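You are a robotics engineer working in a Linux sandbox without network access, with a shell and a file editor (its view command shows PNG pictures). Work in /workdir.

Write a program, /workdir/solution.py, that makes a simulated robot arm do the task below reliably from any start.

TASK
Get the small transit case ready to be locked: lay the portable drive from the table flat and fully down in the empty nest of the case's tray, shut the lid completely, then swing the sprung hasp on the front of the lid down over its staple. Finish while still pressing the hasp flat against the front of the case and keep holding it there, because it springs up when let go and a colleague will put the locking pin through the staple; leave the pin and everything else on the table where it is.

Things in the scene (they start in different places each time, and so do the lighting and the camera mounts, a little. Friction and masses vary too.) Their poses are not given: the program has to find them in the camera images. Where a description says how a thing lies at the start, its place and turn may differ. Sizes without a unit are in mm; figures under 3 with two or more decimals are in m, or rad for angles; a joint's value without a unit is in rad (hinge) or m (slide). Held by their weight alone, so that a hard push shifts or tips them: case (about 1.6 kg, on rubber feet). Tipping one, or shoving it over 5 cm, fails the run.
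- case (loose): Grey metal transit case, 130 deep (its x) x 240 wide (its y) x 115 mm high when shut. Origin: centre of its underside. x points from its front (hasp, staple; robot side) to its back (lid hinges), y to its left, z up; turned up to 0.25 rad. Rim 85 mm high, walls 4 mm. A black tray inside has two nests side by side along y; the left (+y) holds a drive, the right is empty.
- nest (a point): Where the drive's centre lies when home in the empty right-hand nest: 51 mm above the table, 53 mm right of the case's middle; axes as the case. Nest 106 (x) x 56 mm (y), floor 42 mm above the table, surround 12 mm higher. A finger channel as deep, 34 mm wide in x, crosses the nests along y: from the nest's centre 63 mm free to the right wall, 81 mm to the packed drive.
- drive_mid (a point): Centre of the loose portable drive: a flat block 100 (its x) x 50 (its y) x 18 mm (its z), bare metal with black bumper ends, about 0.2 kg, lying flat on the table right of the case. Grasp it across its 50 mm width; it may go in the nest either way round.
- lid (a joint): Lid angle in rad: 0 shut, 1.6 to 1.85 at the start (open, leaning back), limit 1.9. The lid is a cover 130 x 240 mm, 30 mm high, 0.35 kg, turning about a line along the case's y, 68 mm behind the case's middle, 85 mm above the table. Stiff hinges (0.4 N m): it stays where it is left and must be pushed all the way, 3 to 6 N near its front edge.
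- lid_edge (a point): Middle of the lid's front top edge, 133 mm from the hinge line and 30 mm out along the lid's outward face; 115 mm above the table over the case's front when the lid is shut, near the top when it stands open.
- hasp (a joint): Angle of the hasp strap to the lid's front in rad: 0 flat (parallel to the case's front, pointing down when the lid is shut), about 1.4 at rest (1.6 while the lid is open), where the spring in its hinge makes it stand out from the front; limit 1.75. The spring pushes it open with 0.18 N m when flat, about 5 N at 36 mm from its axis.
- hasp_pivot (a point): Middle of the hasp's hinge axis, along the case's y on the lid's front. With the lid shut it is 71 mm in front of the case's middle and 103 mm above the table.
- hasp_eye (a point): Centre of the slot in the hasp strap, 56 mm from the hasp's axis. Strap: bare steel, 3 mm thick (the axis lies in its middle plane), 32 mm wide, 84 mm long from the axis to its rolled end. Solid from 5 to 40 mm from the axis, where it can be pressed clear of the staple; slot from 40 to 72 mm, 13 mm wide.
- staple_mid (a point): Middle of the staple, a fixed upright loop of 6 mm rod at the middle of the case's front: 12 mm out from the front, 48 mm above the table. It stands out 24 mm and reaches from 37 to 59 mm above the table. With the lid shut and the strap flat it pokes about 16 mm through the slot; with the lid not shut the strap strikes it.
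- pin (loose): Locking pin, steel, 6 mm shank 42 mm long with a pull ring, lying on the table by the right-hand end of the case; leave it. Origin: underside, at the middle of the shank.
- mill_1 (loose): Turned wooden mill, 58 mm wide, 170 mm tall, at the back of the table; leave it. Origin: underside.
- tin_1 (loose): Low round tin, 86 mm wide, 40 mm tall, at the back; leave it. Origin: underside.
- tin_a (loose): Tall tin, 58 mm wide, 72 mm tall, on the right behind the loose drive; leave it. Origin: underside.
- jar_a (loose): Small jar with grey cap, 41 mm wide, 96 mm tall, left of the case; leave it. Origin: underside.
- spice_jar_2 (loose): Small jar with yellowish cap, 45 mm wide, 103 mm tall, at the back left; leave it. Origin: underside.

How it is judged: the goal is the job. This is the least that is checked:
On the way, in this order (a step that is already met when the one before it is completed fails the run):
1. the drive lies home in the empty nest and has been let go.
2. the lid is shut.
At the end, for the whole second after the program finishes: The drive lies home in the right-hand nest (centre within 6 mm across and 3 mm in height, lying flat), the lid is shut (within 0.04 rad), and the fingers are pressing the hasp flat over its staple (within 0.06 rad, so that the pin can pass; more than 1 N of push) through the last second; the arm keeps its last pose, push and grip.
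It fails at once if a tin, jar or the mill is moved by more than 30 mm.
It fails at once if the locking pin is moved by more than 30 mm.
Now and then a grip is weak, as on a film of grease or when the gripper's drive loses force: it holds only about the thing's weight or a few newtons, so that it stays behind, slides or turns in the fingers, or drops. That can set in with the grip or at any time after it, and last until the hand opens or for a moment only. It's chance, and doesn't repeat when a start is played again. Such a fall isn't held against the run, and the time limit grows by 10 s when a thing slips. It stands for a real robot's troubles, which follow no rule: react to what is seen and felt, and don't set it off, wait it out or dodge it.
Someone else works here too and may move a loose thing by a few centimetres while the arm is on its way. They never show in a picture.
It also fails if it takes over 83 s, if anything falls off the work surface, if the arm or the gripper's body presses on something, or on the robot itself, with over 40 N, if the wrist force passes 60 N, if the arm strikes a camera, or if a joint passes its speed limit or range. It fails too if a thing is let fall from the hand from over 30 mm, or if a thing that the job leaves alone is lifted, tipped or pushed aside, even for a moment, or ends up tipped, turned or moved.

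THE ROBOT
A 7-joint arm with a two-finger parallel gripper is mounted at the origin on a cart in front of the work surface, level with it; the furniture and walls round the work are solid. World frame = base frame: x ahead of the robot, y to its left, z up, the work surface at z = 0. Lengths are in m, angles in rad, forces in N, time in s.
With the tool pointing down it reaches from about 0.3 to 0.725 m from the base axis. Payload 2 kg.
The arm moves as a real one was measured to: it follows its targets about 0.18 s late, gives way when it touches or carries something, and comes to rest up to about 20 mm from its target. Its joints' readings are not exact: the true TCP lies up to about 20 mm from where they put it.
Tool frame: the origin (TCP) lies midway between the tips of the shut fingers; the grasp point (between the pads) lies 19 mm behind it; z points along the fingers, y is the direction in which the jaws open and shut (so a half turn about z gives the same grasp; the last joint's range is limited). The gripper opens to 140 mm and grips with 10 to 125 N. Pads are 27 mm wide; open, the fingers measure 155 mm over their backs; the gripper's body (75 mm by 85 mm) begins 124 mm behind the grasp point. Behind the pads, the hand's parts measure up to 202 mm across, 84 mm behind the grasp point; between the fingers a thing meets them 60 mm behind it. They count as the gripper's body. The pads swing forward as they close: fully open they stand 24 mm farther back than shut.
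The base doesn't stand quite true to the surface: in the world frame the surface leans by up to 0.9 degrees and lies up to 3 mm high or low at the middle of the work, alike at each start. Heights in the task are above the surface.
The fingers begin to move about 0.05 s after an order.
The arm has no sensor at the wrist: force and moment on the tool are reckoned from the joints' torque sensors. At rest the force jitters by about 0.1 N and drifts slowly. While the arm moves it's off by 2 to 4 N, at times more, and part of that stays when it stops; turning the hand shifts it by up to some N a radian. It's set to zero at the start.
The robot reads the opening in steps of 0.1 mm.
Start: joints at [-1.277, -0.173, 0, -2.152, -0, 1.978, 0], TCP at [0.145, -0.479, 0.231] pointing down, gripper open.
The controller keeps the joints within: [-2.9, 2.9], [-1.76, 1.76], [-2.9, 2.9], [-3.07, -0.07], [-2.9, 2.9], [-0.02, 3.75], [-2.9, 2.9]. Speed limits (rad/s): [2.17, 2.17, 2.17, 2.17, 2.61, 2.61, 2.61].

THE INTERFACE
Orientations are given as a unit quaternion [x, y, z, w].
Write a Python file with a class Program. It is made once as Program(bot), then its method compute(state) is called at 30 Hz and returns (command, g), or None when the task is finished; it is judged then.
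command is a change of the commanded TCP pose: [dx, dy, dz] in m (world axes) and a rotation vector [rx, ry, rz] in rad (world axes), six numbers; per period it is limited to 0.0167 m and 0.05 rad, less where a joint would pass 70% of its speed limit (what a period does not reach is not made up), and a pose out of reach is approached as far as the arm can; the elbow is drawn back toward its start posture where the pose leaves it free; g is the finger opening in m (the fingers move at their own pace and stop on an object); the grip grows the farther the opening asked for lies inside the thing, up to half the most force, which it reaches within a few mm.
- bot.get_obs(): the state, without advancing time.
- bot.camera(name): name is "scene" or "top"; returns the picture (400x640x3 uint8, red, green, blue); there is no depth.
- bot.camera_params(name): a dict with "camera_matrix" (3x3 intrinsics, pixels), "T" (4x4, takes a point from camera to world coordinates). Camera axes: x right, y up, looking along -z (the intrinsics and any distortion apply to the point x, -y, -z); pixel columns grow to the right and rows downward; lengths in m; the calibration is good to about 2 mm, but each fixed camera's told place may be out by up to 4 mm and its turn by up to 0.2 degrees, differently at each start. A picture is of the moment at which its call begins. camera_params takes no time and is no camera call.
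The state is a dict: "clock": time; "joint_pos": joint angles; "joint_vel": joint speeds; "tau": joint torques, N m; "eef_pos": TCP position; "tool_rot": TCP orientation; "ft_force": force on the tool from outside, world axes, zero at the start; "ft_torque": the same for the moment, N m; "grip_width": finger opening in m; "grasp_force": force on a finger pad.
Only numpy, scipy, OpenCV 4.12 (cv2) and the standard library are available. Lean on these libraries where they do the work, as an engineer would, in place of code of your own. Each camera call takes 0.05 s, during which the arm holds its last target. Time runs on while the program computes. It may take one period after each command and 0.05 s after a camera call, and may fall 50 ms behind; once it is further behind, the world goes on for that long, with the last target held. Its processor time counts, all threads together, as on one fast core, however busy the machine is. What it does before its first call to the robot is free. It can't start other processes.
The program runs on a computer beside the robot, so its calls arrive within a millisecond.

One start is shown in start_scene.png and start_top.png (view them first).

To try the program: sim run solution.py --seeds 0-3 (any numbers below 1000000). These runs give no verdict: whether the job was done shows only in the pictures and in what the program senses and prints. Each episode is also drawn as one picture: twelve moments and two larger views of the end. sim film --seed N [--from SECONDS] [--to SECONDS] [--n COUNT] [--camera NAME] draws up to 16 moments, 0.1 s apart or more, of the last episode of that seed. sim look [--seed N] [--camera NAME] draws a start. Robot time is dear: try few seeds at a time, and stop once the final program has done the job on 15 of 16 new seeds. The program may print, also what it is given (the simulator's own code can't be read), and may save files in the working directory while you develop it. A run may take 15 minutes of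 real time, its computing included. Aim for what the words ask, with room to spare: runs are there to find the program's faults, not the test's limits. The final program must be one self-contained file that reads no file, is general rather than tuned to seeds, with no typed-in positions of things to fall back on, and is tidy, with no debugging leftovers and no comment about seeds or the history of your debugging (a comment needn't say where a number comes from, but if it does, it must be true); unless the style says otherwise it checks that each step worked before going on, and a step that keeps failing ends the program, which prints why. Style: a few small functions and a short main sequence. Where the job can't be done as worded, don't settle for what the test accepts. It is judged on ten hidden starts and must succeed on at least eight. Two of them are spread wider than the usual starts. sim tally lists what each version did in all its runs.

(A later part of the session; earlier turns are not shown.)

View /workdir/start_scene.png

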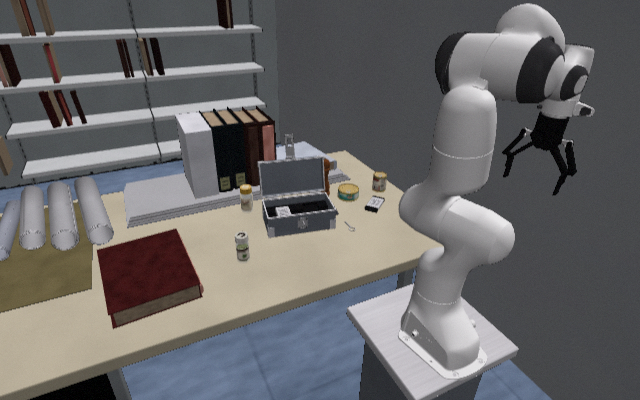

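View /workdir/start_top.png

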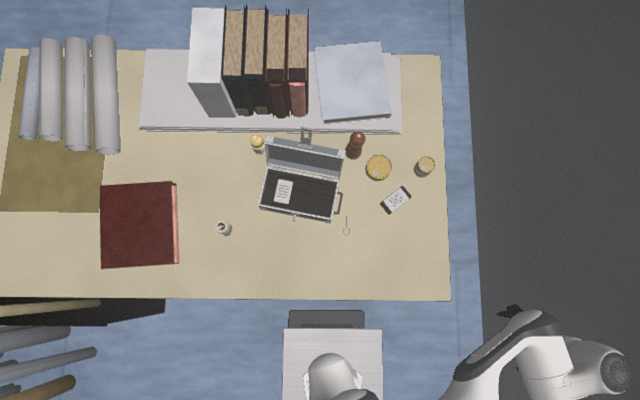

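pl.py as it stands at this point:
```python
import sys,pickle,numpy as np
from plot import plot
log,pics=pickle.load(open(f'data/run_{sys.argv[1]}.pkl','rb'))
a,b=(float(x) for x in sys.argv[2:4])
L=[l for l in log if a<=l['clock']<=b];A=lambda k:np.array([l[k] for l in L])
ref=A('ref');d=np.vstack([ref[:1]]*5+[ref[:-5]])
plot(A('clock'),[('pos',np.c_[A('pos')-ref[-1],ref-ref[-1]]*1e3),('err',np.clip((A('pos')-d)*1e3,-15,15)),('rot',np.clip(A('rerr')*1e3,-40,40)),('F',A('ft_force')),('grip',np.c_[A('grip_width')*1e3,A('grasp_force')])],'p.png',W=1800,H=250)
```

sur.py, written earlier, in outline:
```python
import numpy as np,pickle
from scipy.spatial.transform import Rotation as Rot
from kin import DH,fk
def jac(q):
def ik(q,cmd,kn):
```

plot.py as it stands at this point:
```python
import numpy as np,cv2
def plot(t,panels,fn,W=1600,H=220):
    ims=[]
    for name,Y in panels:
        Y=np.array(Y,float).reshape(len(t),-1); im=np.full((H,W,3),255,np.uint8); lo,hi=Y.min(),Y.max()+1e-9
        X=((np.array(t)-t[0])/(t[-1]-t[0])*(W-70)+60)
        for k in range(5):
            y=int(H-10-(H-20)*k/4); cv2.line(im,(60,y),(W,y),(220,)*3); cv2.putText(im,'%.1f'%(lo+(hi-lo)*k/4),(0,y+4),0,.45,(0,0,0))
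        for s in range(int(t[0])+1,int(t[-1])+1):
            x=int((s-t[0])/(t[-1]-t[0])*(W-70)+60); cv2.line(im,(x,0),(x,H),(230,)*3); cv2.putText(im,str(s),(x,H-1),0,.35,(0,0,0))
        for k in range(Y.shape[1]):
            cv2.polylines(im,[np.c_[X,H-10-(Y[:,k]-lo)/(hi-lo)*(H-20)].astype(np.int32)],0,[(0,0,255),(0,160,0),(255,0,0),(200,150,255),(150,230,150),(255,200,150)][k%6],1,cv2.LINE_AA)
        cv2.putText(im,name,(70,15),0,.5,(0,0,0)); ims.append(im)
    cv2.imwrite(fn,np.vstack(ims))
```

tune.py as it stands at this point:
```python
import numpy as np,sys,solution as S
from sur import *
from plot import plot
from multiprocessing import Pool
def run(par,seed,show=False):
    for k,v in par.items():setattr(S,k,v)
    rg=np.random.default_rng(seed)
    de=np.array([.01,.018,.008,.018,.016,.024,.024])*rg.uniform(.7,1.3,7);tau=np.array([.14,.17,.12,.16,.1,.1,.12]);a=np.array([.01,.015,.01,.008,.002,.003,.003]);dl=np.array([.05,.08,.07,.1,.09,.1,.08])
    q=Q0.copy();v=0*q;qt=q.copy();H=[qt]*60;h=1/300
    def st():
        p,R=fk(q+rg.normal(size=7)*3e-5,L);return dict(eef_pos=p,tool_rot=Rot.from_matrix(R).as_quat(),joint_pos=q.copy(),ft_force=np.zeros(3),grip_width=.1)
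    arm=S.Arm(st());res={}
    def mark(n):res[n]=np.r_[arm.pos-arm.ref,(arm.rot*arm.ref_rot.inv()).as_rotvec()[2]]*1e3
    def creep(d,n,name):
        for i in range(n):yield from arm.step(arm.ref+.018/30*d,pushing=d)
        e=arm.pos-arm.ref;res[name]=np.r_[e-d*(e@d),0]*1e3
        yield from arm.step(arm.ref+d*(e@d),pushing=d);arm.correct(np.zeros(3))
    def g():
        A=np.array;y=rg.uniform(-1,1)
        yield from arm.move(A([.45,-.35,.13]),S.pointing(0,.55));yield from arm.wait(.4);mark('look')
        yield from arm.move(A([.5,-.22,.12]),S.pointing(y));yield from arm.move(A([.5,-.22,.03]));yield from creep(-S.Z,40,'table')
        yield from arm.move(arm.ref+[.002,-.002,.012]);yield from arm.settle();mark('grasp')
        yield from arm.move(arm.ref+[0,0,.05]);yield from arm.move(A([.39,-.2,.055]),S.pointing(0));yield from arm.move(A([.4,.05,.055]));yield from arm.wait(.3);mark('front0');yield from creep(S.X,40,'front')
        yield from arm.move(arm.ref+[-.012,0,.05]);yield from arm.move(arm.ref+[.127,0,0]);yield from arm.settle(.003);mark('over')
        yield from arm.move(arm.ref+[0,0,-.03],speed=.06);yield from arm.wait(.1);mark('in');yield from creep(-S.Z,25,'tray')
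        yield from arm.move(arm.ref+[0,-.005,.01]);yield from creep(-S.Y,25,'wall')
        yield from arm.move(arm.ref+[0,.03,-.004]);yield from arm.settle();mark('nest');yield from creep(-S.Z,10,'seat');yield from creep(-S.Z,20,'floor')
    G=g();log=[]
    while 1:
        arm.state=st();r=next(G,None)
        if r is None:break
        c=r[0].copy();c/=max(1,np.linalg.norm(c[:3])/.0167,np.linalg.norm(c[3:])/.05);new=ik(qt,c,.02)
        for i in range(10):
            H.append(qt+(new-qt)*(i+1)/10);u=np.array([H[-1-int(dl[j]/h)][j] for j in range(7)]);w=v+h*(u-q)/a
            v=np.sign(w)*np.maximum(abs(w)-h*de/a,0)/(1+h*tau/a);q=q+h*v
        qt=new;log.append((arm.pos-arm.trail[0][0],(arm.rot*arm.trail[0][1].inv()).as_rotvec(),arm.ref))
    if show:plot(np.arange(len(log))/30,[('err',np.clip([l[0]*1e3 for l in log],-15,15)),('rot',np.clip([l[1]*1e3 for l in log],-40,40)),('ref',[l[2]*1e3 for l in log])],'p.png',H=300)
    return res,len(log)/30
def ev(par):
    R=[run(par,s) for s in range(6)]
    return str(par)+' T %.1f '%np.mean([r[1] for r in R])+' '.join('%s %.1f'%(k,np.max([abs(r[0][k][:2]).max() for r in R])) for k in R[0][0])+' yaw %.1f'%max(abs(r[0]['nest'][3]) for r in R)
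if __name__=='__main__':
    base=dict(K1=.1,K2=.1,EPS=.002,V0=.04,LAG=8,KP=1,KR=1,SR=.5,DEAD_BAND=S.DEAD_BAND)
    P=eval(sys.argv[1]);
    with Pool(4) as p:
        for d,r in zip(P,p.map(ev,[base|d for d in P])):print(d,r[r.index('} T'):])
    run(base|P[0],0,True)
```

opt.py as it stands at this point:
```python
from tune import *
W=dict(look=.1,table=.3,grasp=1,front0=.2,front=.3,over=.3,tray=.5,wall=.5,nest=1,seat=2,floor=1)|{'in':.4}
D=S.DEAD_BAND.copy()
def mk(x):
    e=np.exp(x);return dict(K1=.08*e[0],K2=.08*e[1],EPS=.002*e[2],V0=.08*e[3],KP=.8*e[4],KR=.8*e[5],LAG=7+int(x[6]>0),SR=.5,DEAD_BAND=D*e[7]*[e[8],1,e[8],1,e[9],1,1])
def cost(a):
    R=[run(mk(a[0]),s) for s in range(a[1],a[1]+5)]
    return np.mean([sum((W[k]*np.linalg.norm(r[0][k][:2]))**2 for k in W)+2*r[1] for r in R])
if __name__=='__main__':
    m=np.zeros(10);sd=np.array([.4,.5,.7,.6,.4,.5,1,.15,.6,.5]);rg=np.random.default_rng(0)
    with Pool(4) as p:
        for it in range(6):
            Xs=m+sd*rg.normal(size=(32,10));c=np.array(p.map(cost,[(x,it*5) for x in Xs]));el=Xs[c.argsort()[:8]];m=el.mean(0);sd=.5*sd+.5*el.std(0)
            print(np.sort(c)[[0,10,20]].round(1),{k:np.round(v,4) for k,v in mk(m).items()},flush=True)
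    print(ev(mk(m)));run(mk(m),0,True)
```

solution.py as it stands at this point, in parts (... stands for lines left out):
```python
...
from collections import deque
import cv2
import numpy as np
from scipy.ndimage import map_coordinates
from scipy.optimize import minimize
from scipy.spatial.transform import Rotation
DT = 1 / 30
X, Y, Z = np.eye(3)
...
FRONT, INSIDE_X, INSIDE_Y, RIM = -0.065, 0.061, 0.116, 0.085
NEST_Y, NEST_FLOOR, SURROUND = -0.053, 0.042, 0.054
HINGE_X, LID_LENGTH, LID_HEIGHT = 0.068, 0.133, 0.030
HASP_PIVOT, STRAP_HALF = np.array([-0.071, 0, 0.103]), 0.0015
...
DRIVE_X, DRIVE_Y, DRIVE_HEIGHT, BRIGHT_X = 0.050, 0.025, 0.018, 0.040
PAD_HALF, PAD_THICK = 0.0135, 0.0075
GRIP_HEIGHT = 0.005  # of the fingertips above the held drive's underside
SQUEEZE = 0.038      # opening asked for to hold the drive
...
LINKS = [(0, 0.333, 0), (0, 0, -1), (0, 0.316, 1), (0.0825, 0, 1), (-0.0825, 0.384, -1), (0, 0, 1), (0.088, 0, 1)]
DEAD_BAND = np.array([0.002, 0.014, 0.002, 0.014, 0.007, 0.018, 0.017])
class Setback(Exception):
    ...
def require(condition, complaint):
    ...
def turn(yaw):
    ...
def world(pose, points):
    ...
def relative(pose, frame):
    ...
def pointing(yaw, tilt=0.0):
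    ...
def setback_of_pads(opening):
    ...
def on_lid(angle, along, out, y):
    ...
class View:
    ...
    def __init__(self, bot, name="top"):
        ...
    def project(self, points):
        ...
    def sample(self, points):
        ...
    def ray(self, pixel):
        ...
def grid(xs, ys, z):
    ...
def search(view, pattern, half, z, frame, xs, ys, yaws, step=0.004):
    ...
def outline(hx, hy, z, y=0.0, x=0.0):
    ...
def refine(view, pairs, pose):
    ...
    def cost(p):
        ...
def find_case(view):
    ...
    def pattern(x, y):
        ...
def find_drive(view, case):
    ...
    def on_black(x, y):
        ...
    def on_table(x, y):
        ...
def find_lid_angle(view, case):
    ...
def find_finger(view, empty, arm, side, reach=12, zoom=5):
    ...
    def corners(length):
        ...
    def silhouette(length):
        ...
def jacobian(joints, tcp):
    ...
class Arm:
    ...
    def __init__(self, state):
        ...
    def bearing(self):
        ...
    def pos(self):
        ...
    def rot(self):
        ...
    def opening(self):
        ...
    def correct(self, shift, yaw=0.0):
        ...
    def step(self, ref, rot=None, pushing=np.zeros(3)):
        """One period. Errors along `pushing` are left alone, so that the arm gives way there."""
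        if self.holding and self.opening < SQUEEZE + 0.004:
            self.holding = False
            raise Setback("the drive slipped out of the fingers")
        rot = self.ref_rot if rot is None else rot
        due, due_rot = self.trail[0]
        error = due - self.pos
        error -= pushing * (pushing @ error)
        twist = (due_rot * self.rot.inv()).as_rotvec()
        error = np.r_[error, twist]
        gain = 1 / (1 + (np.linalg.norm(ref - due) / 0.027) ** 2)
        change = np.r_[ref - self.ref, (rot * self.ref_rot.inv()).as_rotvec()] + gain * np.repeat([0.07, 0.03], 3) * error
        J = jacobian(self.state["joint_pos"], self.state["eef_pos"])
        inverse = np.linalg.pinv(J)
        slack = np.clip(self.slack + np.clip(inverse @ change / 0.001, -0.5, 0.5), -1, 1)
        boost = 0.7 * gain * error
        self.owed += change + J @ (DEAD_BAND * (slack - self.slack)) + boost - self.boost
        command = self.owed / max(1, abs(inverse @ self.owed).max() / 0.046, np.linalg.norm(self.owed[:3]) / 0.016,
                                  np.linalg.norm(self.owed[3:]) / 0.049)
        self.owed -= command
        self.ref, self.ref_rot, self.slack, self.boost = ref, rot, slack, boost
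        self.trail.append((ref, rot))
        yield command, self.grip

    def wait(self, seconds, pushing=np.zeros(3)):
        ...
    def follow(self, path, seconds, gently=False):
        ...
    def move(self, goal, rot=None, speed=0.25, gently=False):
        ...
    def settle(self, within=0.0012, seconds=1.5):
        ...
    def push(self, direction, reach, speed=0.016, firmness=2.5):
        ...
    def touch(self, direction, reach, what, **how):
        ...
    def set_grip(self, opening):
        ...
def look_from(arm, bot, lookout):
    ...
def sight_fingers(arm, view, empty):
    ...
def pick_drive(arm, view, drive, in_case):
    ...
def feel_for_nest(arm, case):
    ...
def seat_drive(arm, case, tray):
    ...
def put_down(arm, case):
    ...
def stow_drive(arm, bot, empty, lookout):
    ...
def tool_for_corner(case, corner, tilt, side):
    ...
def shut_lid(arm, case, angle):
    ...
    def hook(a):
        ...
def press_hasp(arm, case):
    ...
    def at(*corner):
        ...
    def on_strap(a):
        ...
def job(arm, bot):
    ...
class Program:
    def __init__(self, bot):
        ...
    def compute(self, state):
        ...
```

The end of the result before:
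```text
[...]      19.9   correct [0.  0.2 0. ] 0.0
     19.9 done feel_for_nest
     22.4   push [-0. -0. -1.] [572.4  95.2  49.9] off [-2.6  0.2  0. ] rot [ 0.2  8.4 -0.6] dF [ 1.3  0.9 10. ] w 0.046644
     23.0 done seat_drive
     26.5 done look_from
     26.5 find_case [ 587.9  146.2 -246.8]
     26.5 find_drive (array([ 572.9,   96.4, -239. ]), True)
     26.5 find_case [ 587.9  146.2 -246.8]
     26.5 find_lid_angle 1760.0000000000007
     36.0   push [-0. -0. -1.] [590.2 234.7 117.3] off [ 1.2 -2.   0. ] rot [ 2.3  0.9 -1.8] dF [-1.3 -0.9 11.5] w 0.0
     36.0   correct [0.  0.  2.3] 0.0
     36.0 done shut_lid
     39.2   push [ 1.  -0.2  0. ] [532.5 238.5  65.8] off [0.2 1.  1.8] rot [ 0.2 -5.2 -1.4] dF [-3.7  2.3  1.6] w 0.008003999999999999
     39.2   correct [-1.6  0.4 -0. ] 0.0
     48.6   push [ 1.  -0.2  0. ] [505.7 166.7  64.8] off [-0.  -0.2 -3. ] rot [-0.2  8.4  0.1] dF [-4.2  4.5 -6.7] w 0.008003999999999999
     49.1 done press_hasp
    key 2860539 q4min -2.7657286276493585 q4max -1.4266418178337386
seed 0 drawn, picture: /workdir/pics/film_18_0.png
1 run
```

```bash
cd /workdir; python3 pl.py 2860539 2 24; mv p.png p1.png; python3 pl.py 2860539 29 51
```

View /workdir/p1.png

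View /workdir/p.png

View /workdir/pics/film_18_0.png

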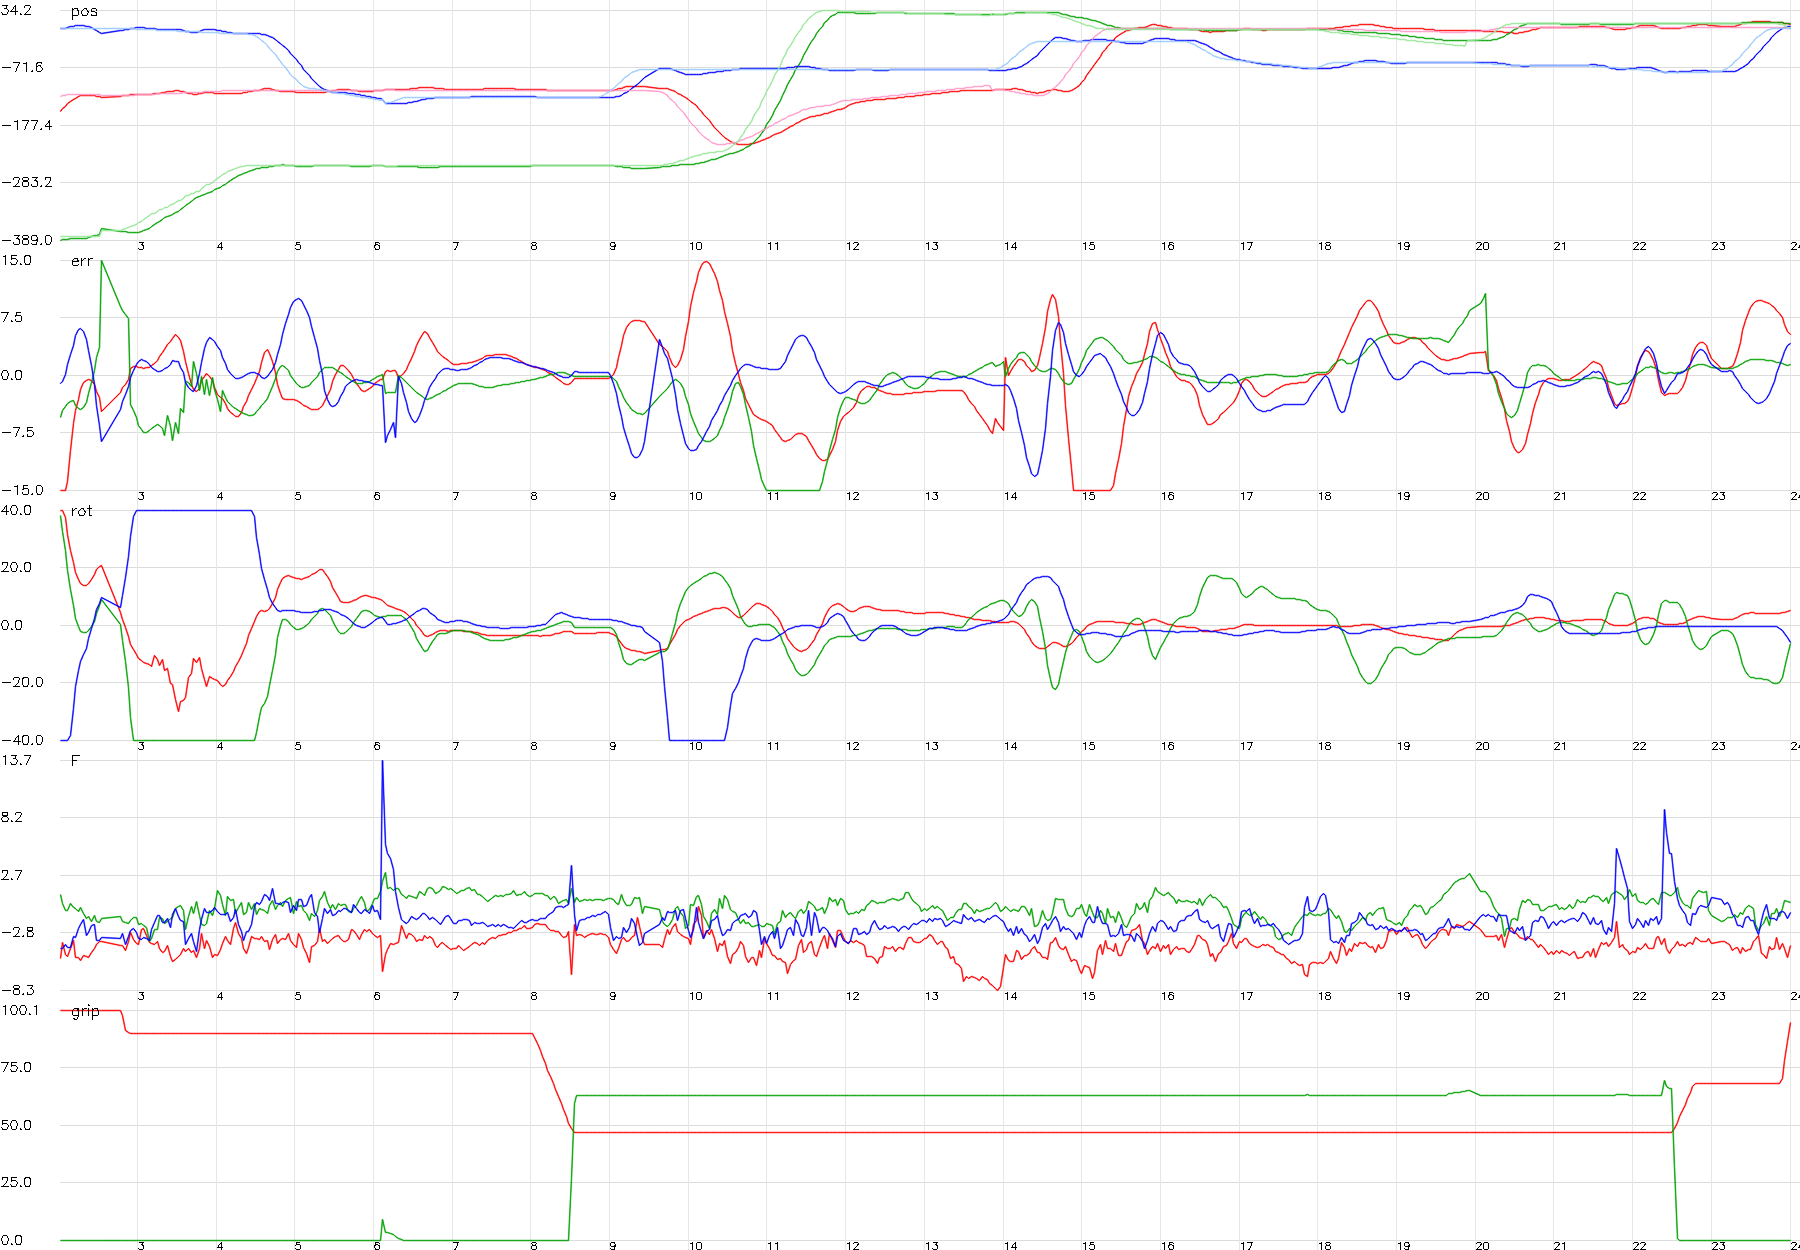

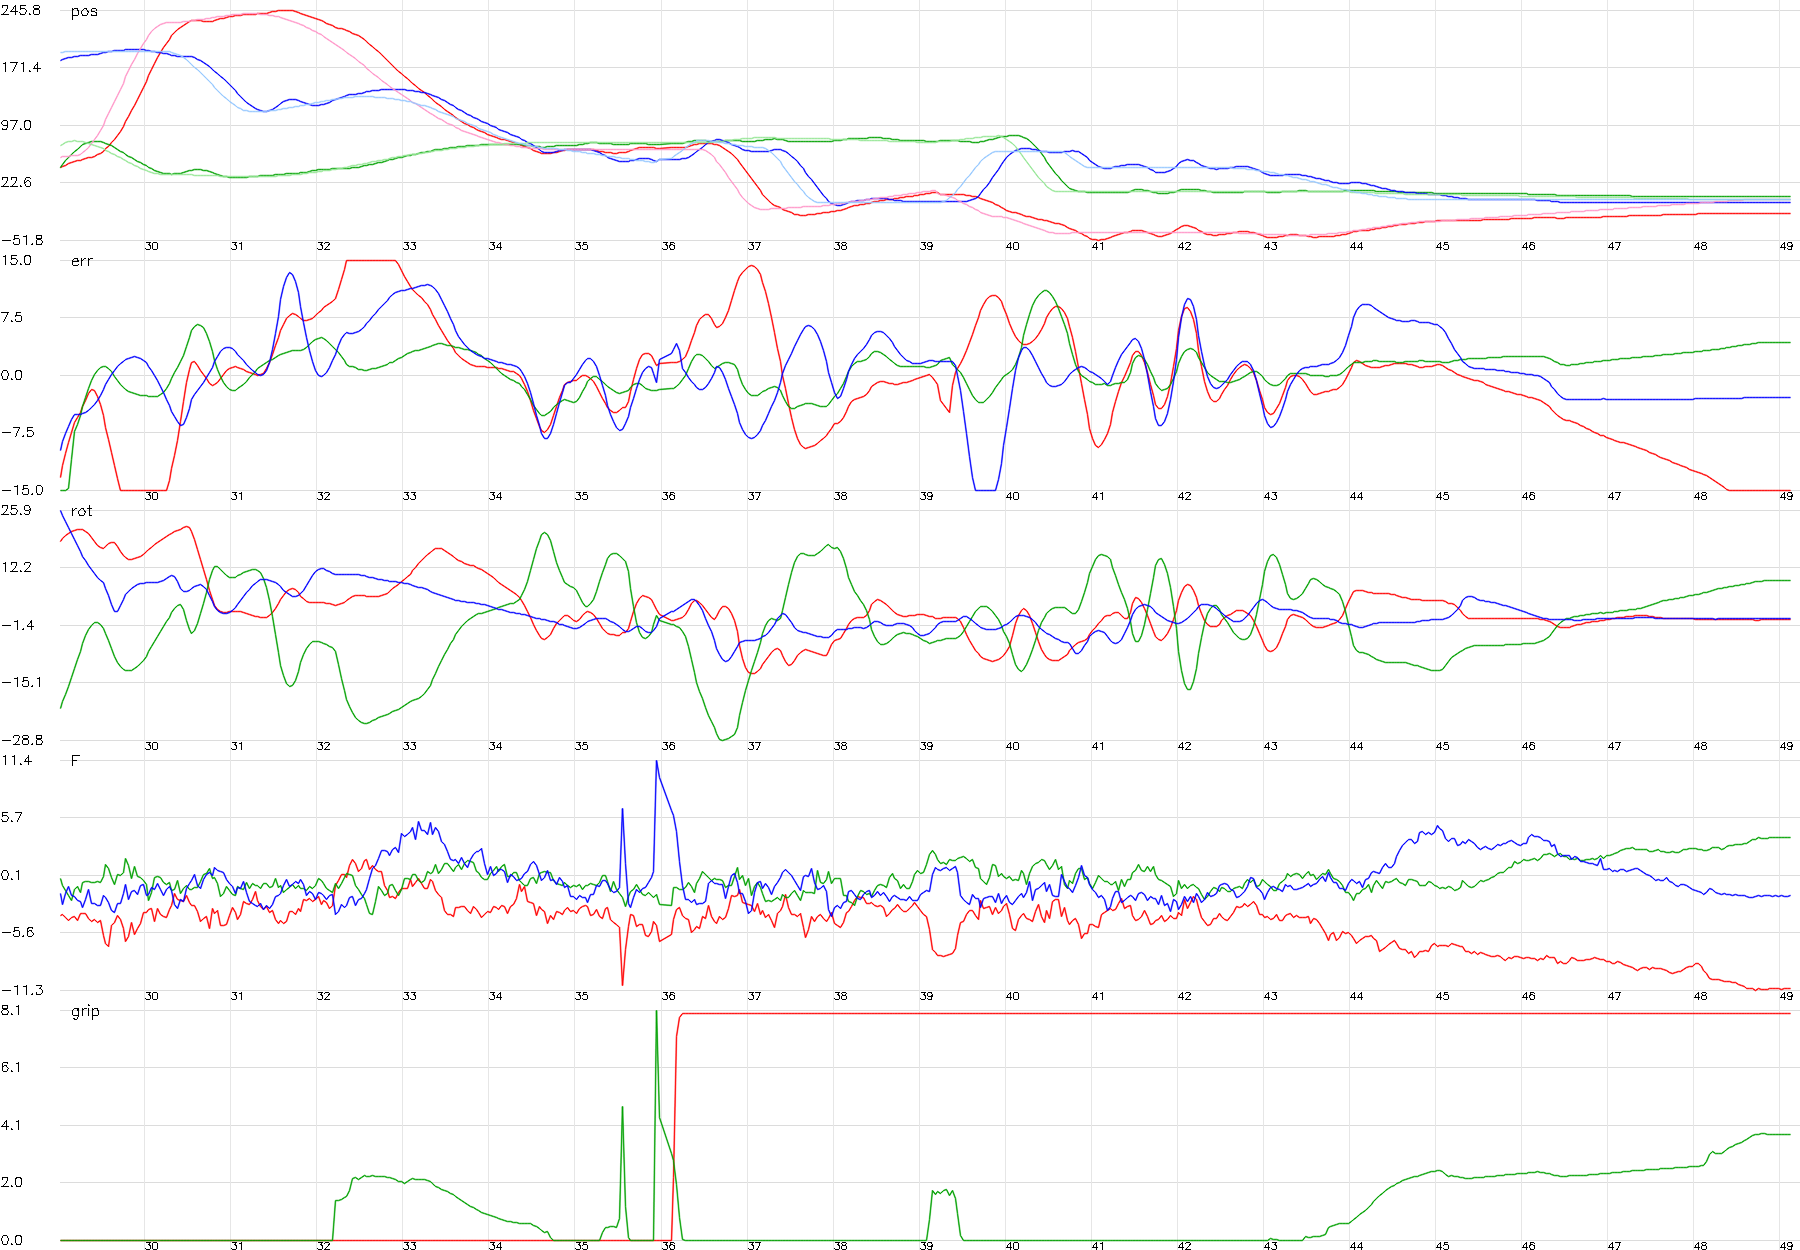

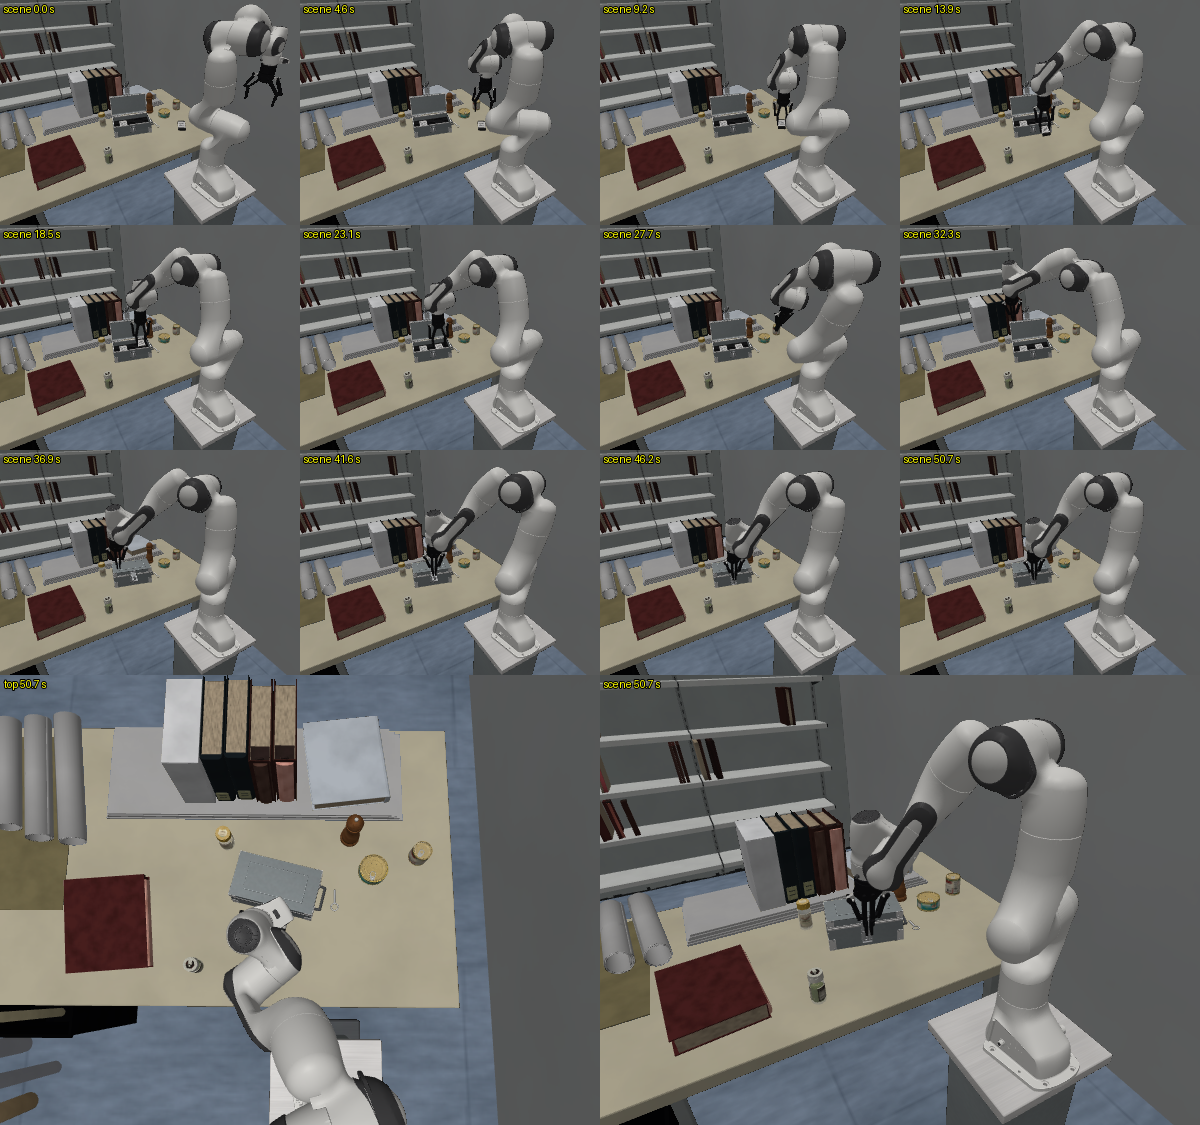

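```bash
cd /workdir; cat > fit2.py <<'E'
import sys
from sur import *
from plot import plot
from scipy.ndimage import uniform_filter1d as uf
np.set_printoptions(precision=4,suppress=True,linewidth=160)
log,_=pickle.load(open(f'data/run_{sys.argv[1]}.pkl','rb'));log=log[:-1]
ts=np.array([l['clock'] for l in log]);Q=np.array([l['joint_pos'] for l in log]);q=Q[0].copy();QT=[]
for l in log:q=ik(q,l['cmd'],.022);QT.append(q)
QT=np.array(QT);pan=[]
G=np.array(np.meshgrid(np.arange(.002,.032,.002),np.arange(.04,.25,.02),[.001,.003,.006,.01,.015,.022],[0,.03,.06,.09,.12])).reshape(4,-1)
for j in range(7):
  S=joint(QT[:,j],ts,Q[0,j],G);r=S-Q[:,j:j+1];r-=uf(r,45,axis=0);o=[]
  for a,b in((6.5,9),(10,22),(30,36),(36.5,43.5)):
    m=(ts>a)&(ts<b);e=np.mean(abs(r[m]),0);k=e.argmin();o+=[G[:,k],'%.4f'%e[k]]
  print(j+1,*o)
  m=(ts>15)&(ts<23)|(ts>39.5)&(ts<44);d=QT[:,j]-Q[:,j]
  if j in(1,3,5):pan.append((f'j{j+1}',np.clip(np.c_[d[m]-np.median(d[m]),np.gradient(Q[:,j])[m]*30*.2]*1e3,-50,50)))
plot(np.arange(m.sum())/30,pan,'p.png',H=330)
E
python3 fit2.py 2860539
```

View /workdir/p.png

```text
1 [0.016 0.1   0.003 0.12 ] 0.0002 [0.008 0.14  0.022 0.   ] 0.0010 [0.002 0.16  0.003 0.12 ] 0.0009 [0.006 0.08  0.015 0.03 ] 0.0009
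2 [0.016 0.2   0.001 0.06 ] 0.0005 [0.014 0.14  0.01  0.12 ] 0.0023 [0.012 0.18  0.003 0.09 ] 0.0036 [0.012 0.16  0.01  0.12 ] 0.0035
3 [0.022 0.14  0.006 0.   ] 0.0003 [0.006 0.12  0.01  0.06 ] 0.0013 [0.014 0.08  0.022 0.06 ] 0.0012 [0.006 0.12  0.01  0.03 ] 0.0010
4 [0.012 0.24  0.015 0.12 ] 0.0011 [0.028 0.2   0.022 0.03 ] 0.0026 [0.012 0.14  0.001 0.12 ] 0.0030 [0.01  0.24  0.022 0.03 ] 0.0036
5 [0.014 0.24  0.003 0.06 ] 0.0006 [0.016 0.14  0.01  0.   ] 0.0005 [0.02  0.18  0.006 0.03 ] 0.0007 [0.018 0.12  0.003 0.06 ] 0.0011
6 [0.026 0.16  0.022 0.03 ] 0.0004 [0.026 0.18  0.015 0.   ] 0.0019 [0.026 0.12  0.003 0.12 ] 0.0027 [0.024 0.12  0.01  0.06 ] 0.0017
7 [0.026 0.16  0.001 0.09 ] 0.0002 [0.026 0.14  0.01  0.03 ] 0.0012 [0.01  0.14  0.003 0.06 ] 0.0010 [0.022 0.16  0.001 0.09 ] 0.0015
```

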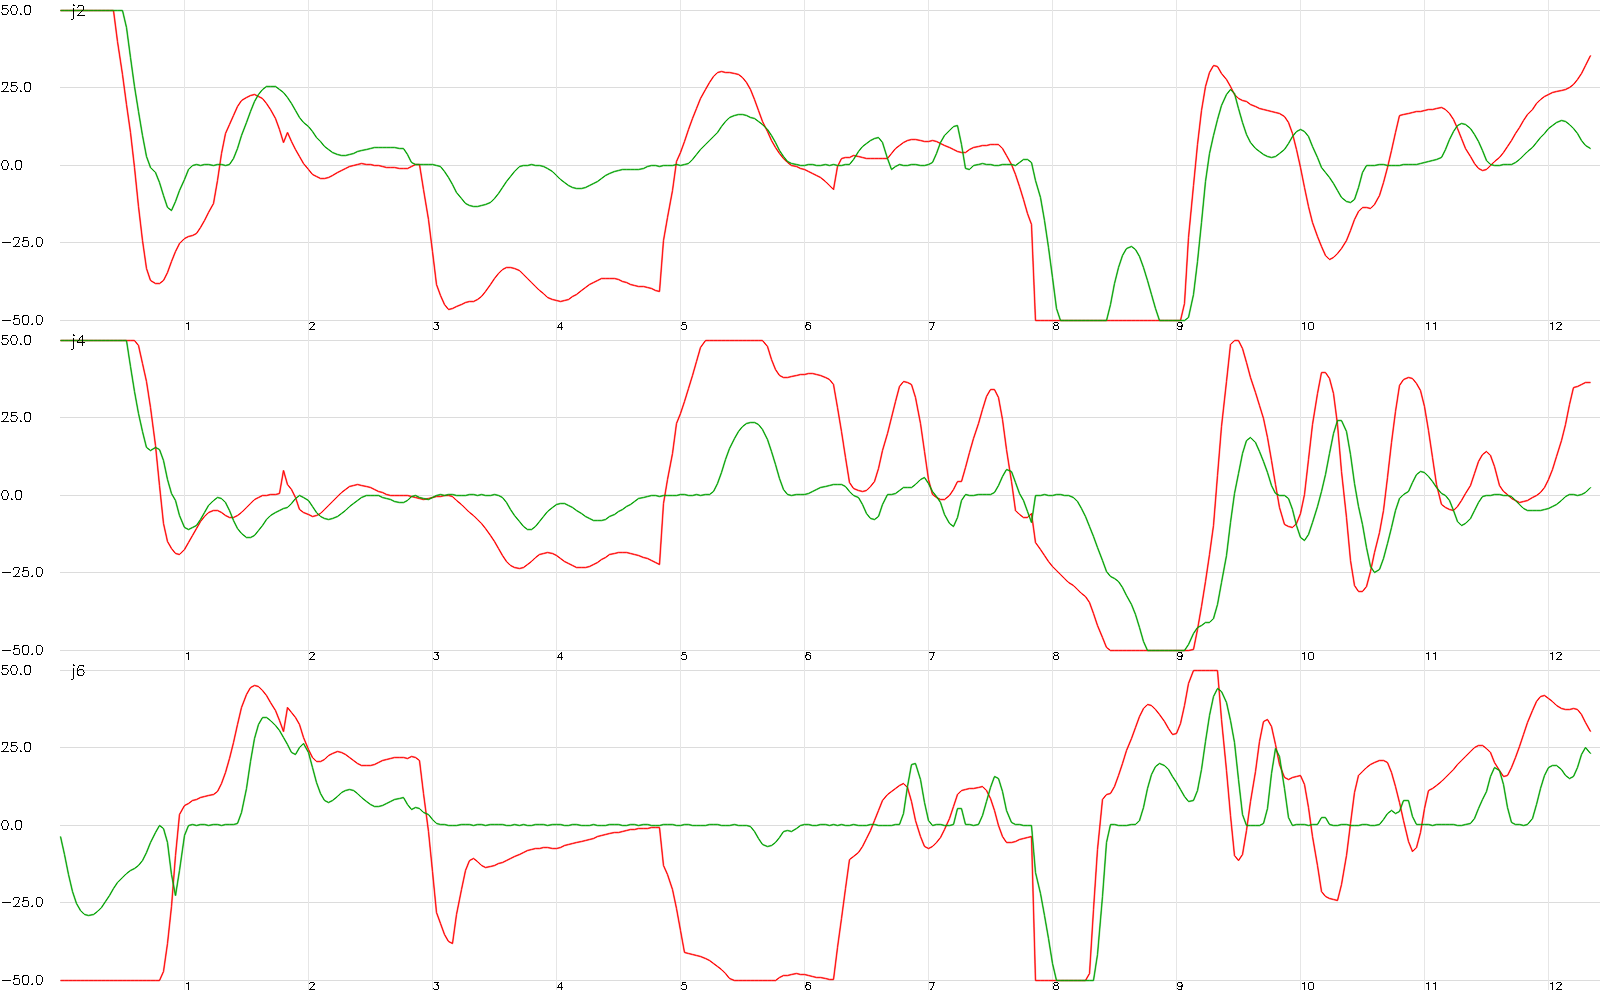

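```bash
cd /workdir; python3 - <<'E'
s=open('solution.py').read()
s=s.replace("0.027) ** 2","V0) ** 2").replace("np.repeat([0.07, 0.03], 3)","np.repeat([K1,K2], 3)").replace("0.7 * gain * error","gain * np.repeat([KP,KR], 3) * error").replace("/ 0.001, -0.5","/ EPS, -0.5")
open('soltune.py','w').write(s)
s=open('tune.py').read().replace('solution as','soltune as')
a=s.index("    de=np");b=s.index("    q=Q0.copy()")
s=s[:a]+"    de=np.array([.008,.0135,.008,.0115,.016,.025,.024])*rg.uniform(.7,1.25,7);tau=np.array([.12,.16,.12,.19,.14,.13,.15]);a=np.array([.015,.012,.01,.018,.005,.008,.003]);dl=np.array([.06,.12,.07,.1,.06,.09,.09])\n"+s[b:]
s=s.replace("yield from arm.move(arm.ref+[0,.03,-.004]);yield from arm.settle();mark('nest');yield from creep(-S.Z,10,'seat');yield from creep(-S.Z,20,'floor')","yield from arm.move(arm.ref+[0,.03,-.002]);yield from arm.settle();mark('nest');yield from creep(-S.Z,[12,18,24][seed%3],'seat');yield from creep(-S.Z,15,'floor')")
s=s.replace("def creep(d,n,name):","def creep(d,n,name):\n        v=.012 if name in('seat','floor') else .016").replace(".018/30*d","v/30*d").replace("        yield from arm.step(arm.ref+d*(e@d)","        if name=='seat':return\n        yield from arm.step(arm.ref+d*(e@d)")
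open('tune.py','w').write(s)
s=open('opt.py').read()
a=s.index("D=S.DEAD");b=s.index("def cost")
s=s[:a]+"""def mk(x):
    e=np.exp(x);return dict(K1=.06*e[0],K2=.03*e[1],EPS=.0015*e[2],V0=.025*e[3],KP=.55*e[4],KR=.55*e[5],DEAD_BAND=np.array([.002,.009*e[6],.002,.007*e[7],.007,.017*e[8],.015*e[9]]))
"""+s[b:]
s=s.replace("[.4,.5,.7,.6,.4,.5,1,.15,.6,.5]","[.3,.5,.7,.5,.4,.5,.25,.3,.25,.2]").replace("a[1]+5","a[1]+6").replace("it*5","it*6").replace("np.round(v,4)","np.round(v,4).tolist()")
open('opt.py','w').write(s)
E
export OMP_NUM_THREADS=1; time timeout 900 python3 opt.py
```

```text
[58.1 66.5 77.6] {'K1': 0.058, 'K2': 0.0273, 'EPS': 0.0014, 'V0': 0.0199, 'KP': 0.567, 'KR': 0.6624, 'DEAD_BAND': [0.002, 0.0085, 0.002, 0.007, 0.007, 0.0134, 0.0151]}
[58.5 68.2 74.6] {'K1': 0.0551, 'K2': 0.0249, 'EPS': 0.0012, 'V0': 0.0259, 'KP': 0.7345, 'KR': 0.7865, 'DEAD_BAND': [0.002, 0.0084, 0.002, 0.0069, 0.007, 0.0135, 0.0134]}
[52.9 58.8 63.5] {'K1': 0.0502, 'K2': 0.0183, 'EPS': 0.0008, 'V0': 0.029, 'KP': 0.7873, 'KR': 0.7527, 'DEAD_BAND': [0.002, 0.0085, 0.002, 0.0073, 0.007, 0.0126, 0.0128]}
[50.3 60.1 63.9] {'K1': 0.0485, 'K2': 0.0207, 'EPS': 0.0008, 'V0': 0.0276, 'KP': 0.7634, 'KR': 0.9464, 'DEAD_BAND': [0.002, 0.0077, 0.002, 0.0074, 0.007, 0.0137, 0.0121]}
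[48.8 51.9 55.1] {'K1': 0.0517, 'K2': 0.0249, 'EPS': 0.001, 'V0': 0.0254, 'KP': 0.8128, 'KR': 0.8135, 'DEAD_BAND': [0.002, 0.0077, 0.002, 0.0075, 0.007, 0.0134, 0.0127]}
[55.2 61.8 63.6] {'K1': 0.0518, 'K2': 0.0213, 'EPS': 0.001, 'V0': 0.0235, 'KP': 0.7958, 'KR': 0.8665, 'DEAD_BAND': [0.002, 0.008, 0.002, 0.0077, 0.007, 0.0128, 0.0121]}
{'K1': np.float64(0.05183356681081699), 'K2': np.float64(0.021347437146616032), 'EPS': np.float64(0.0010305743083791452), 'V0': np.float64(0.02346750826904598), 'KP': np.float64(0.7958431251681414), 'KR': np.float64(0.8664961201737493), 'DEAD_BAND': array([0.002     , 0.00798594, 0.002     , 0.00768826, 0.007     ,
       0.01276255, 0.01205441])} T 19.6 look 3.1 table 1.6 grasp 1.1 front0 5.1 front 0.3 over 2.5 in 7.3 tray 1.4 wall 1.7 nest 1.1 seat 2.6 floor 2.9 yaw 3.2

real	4m11.439s
user	16m12.991s
sys	0m0.224s
```

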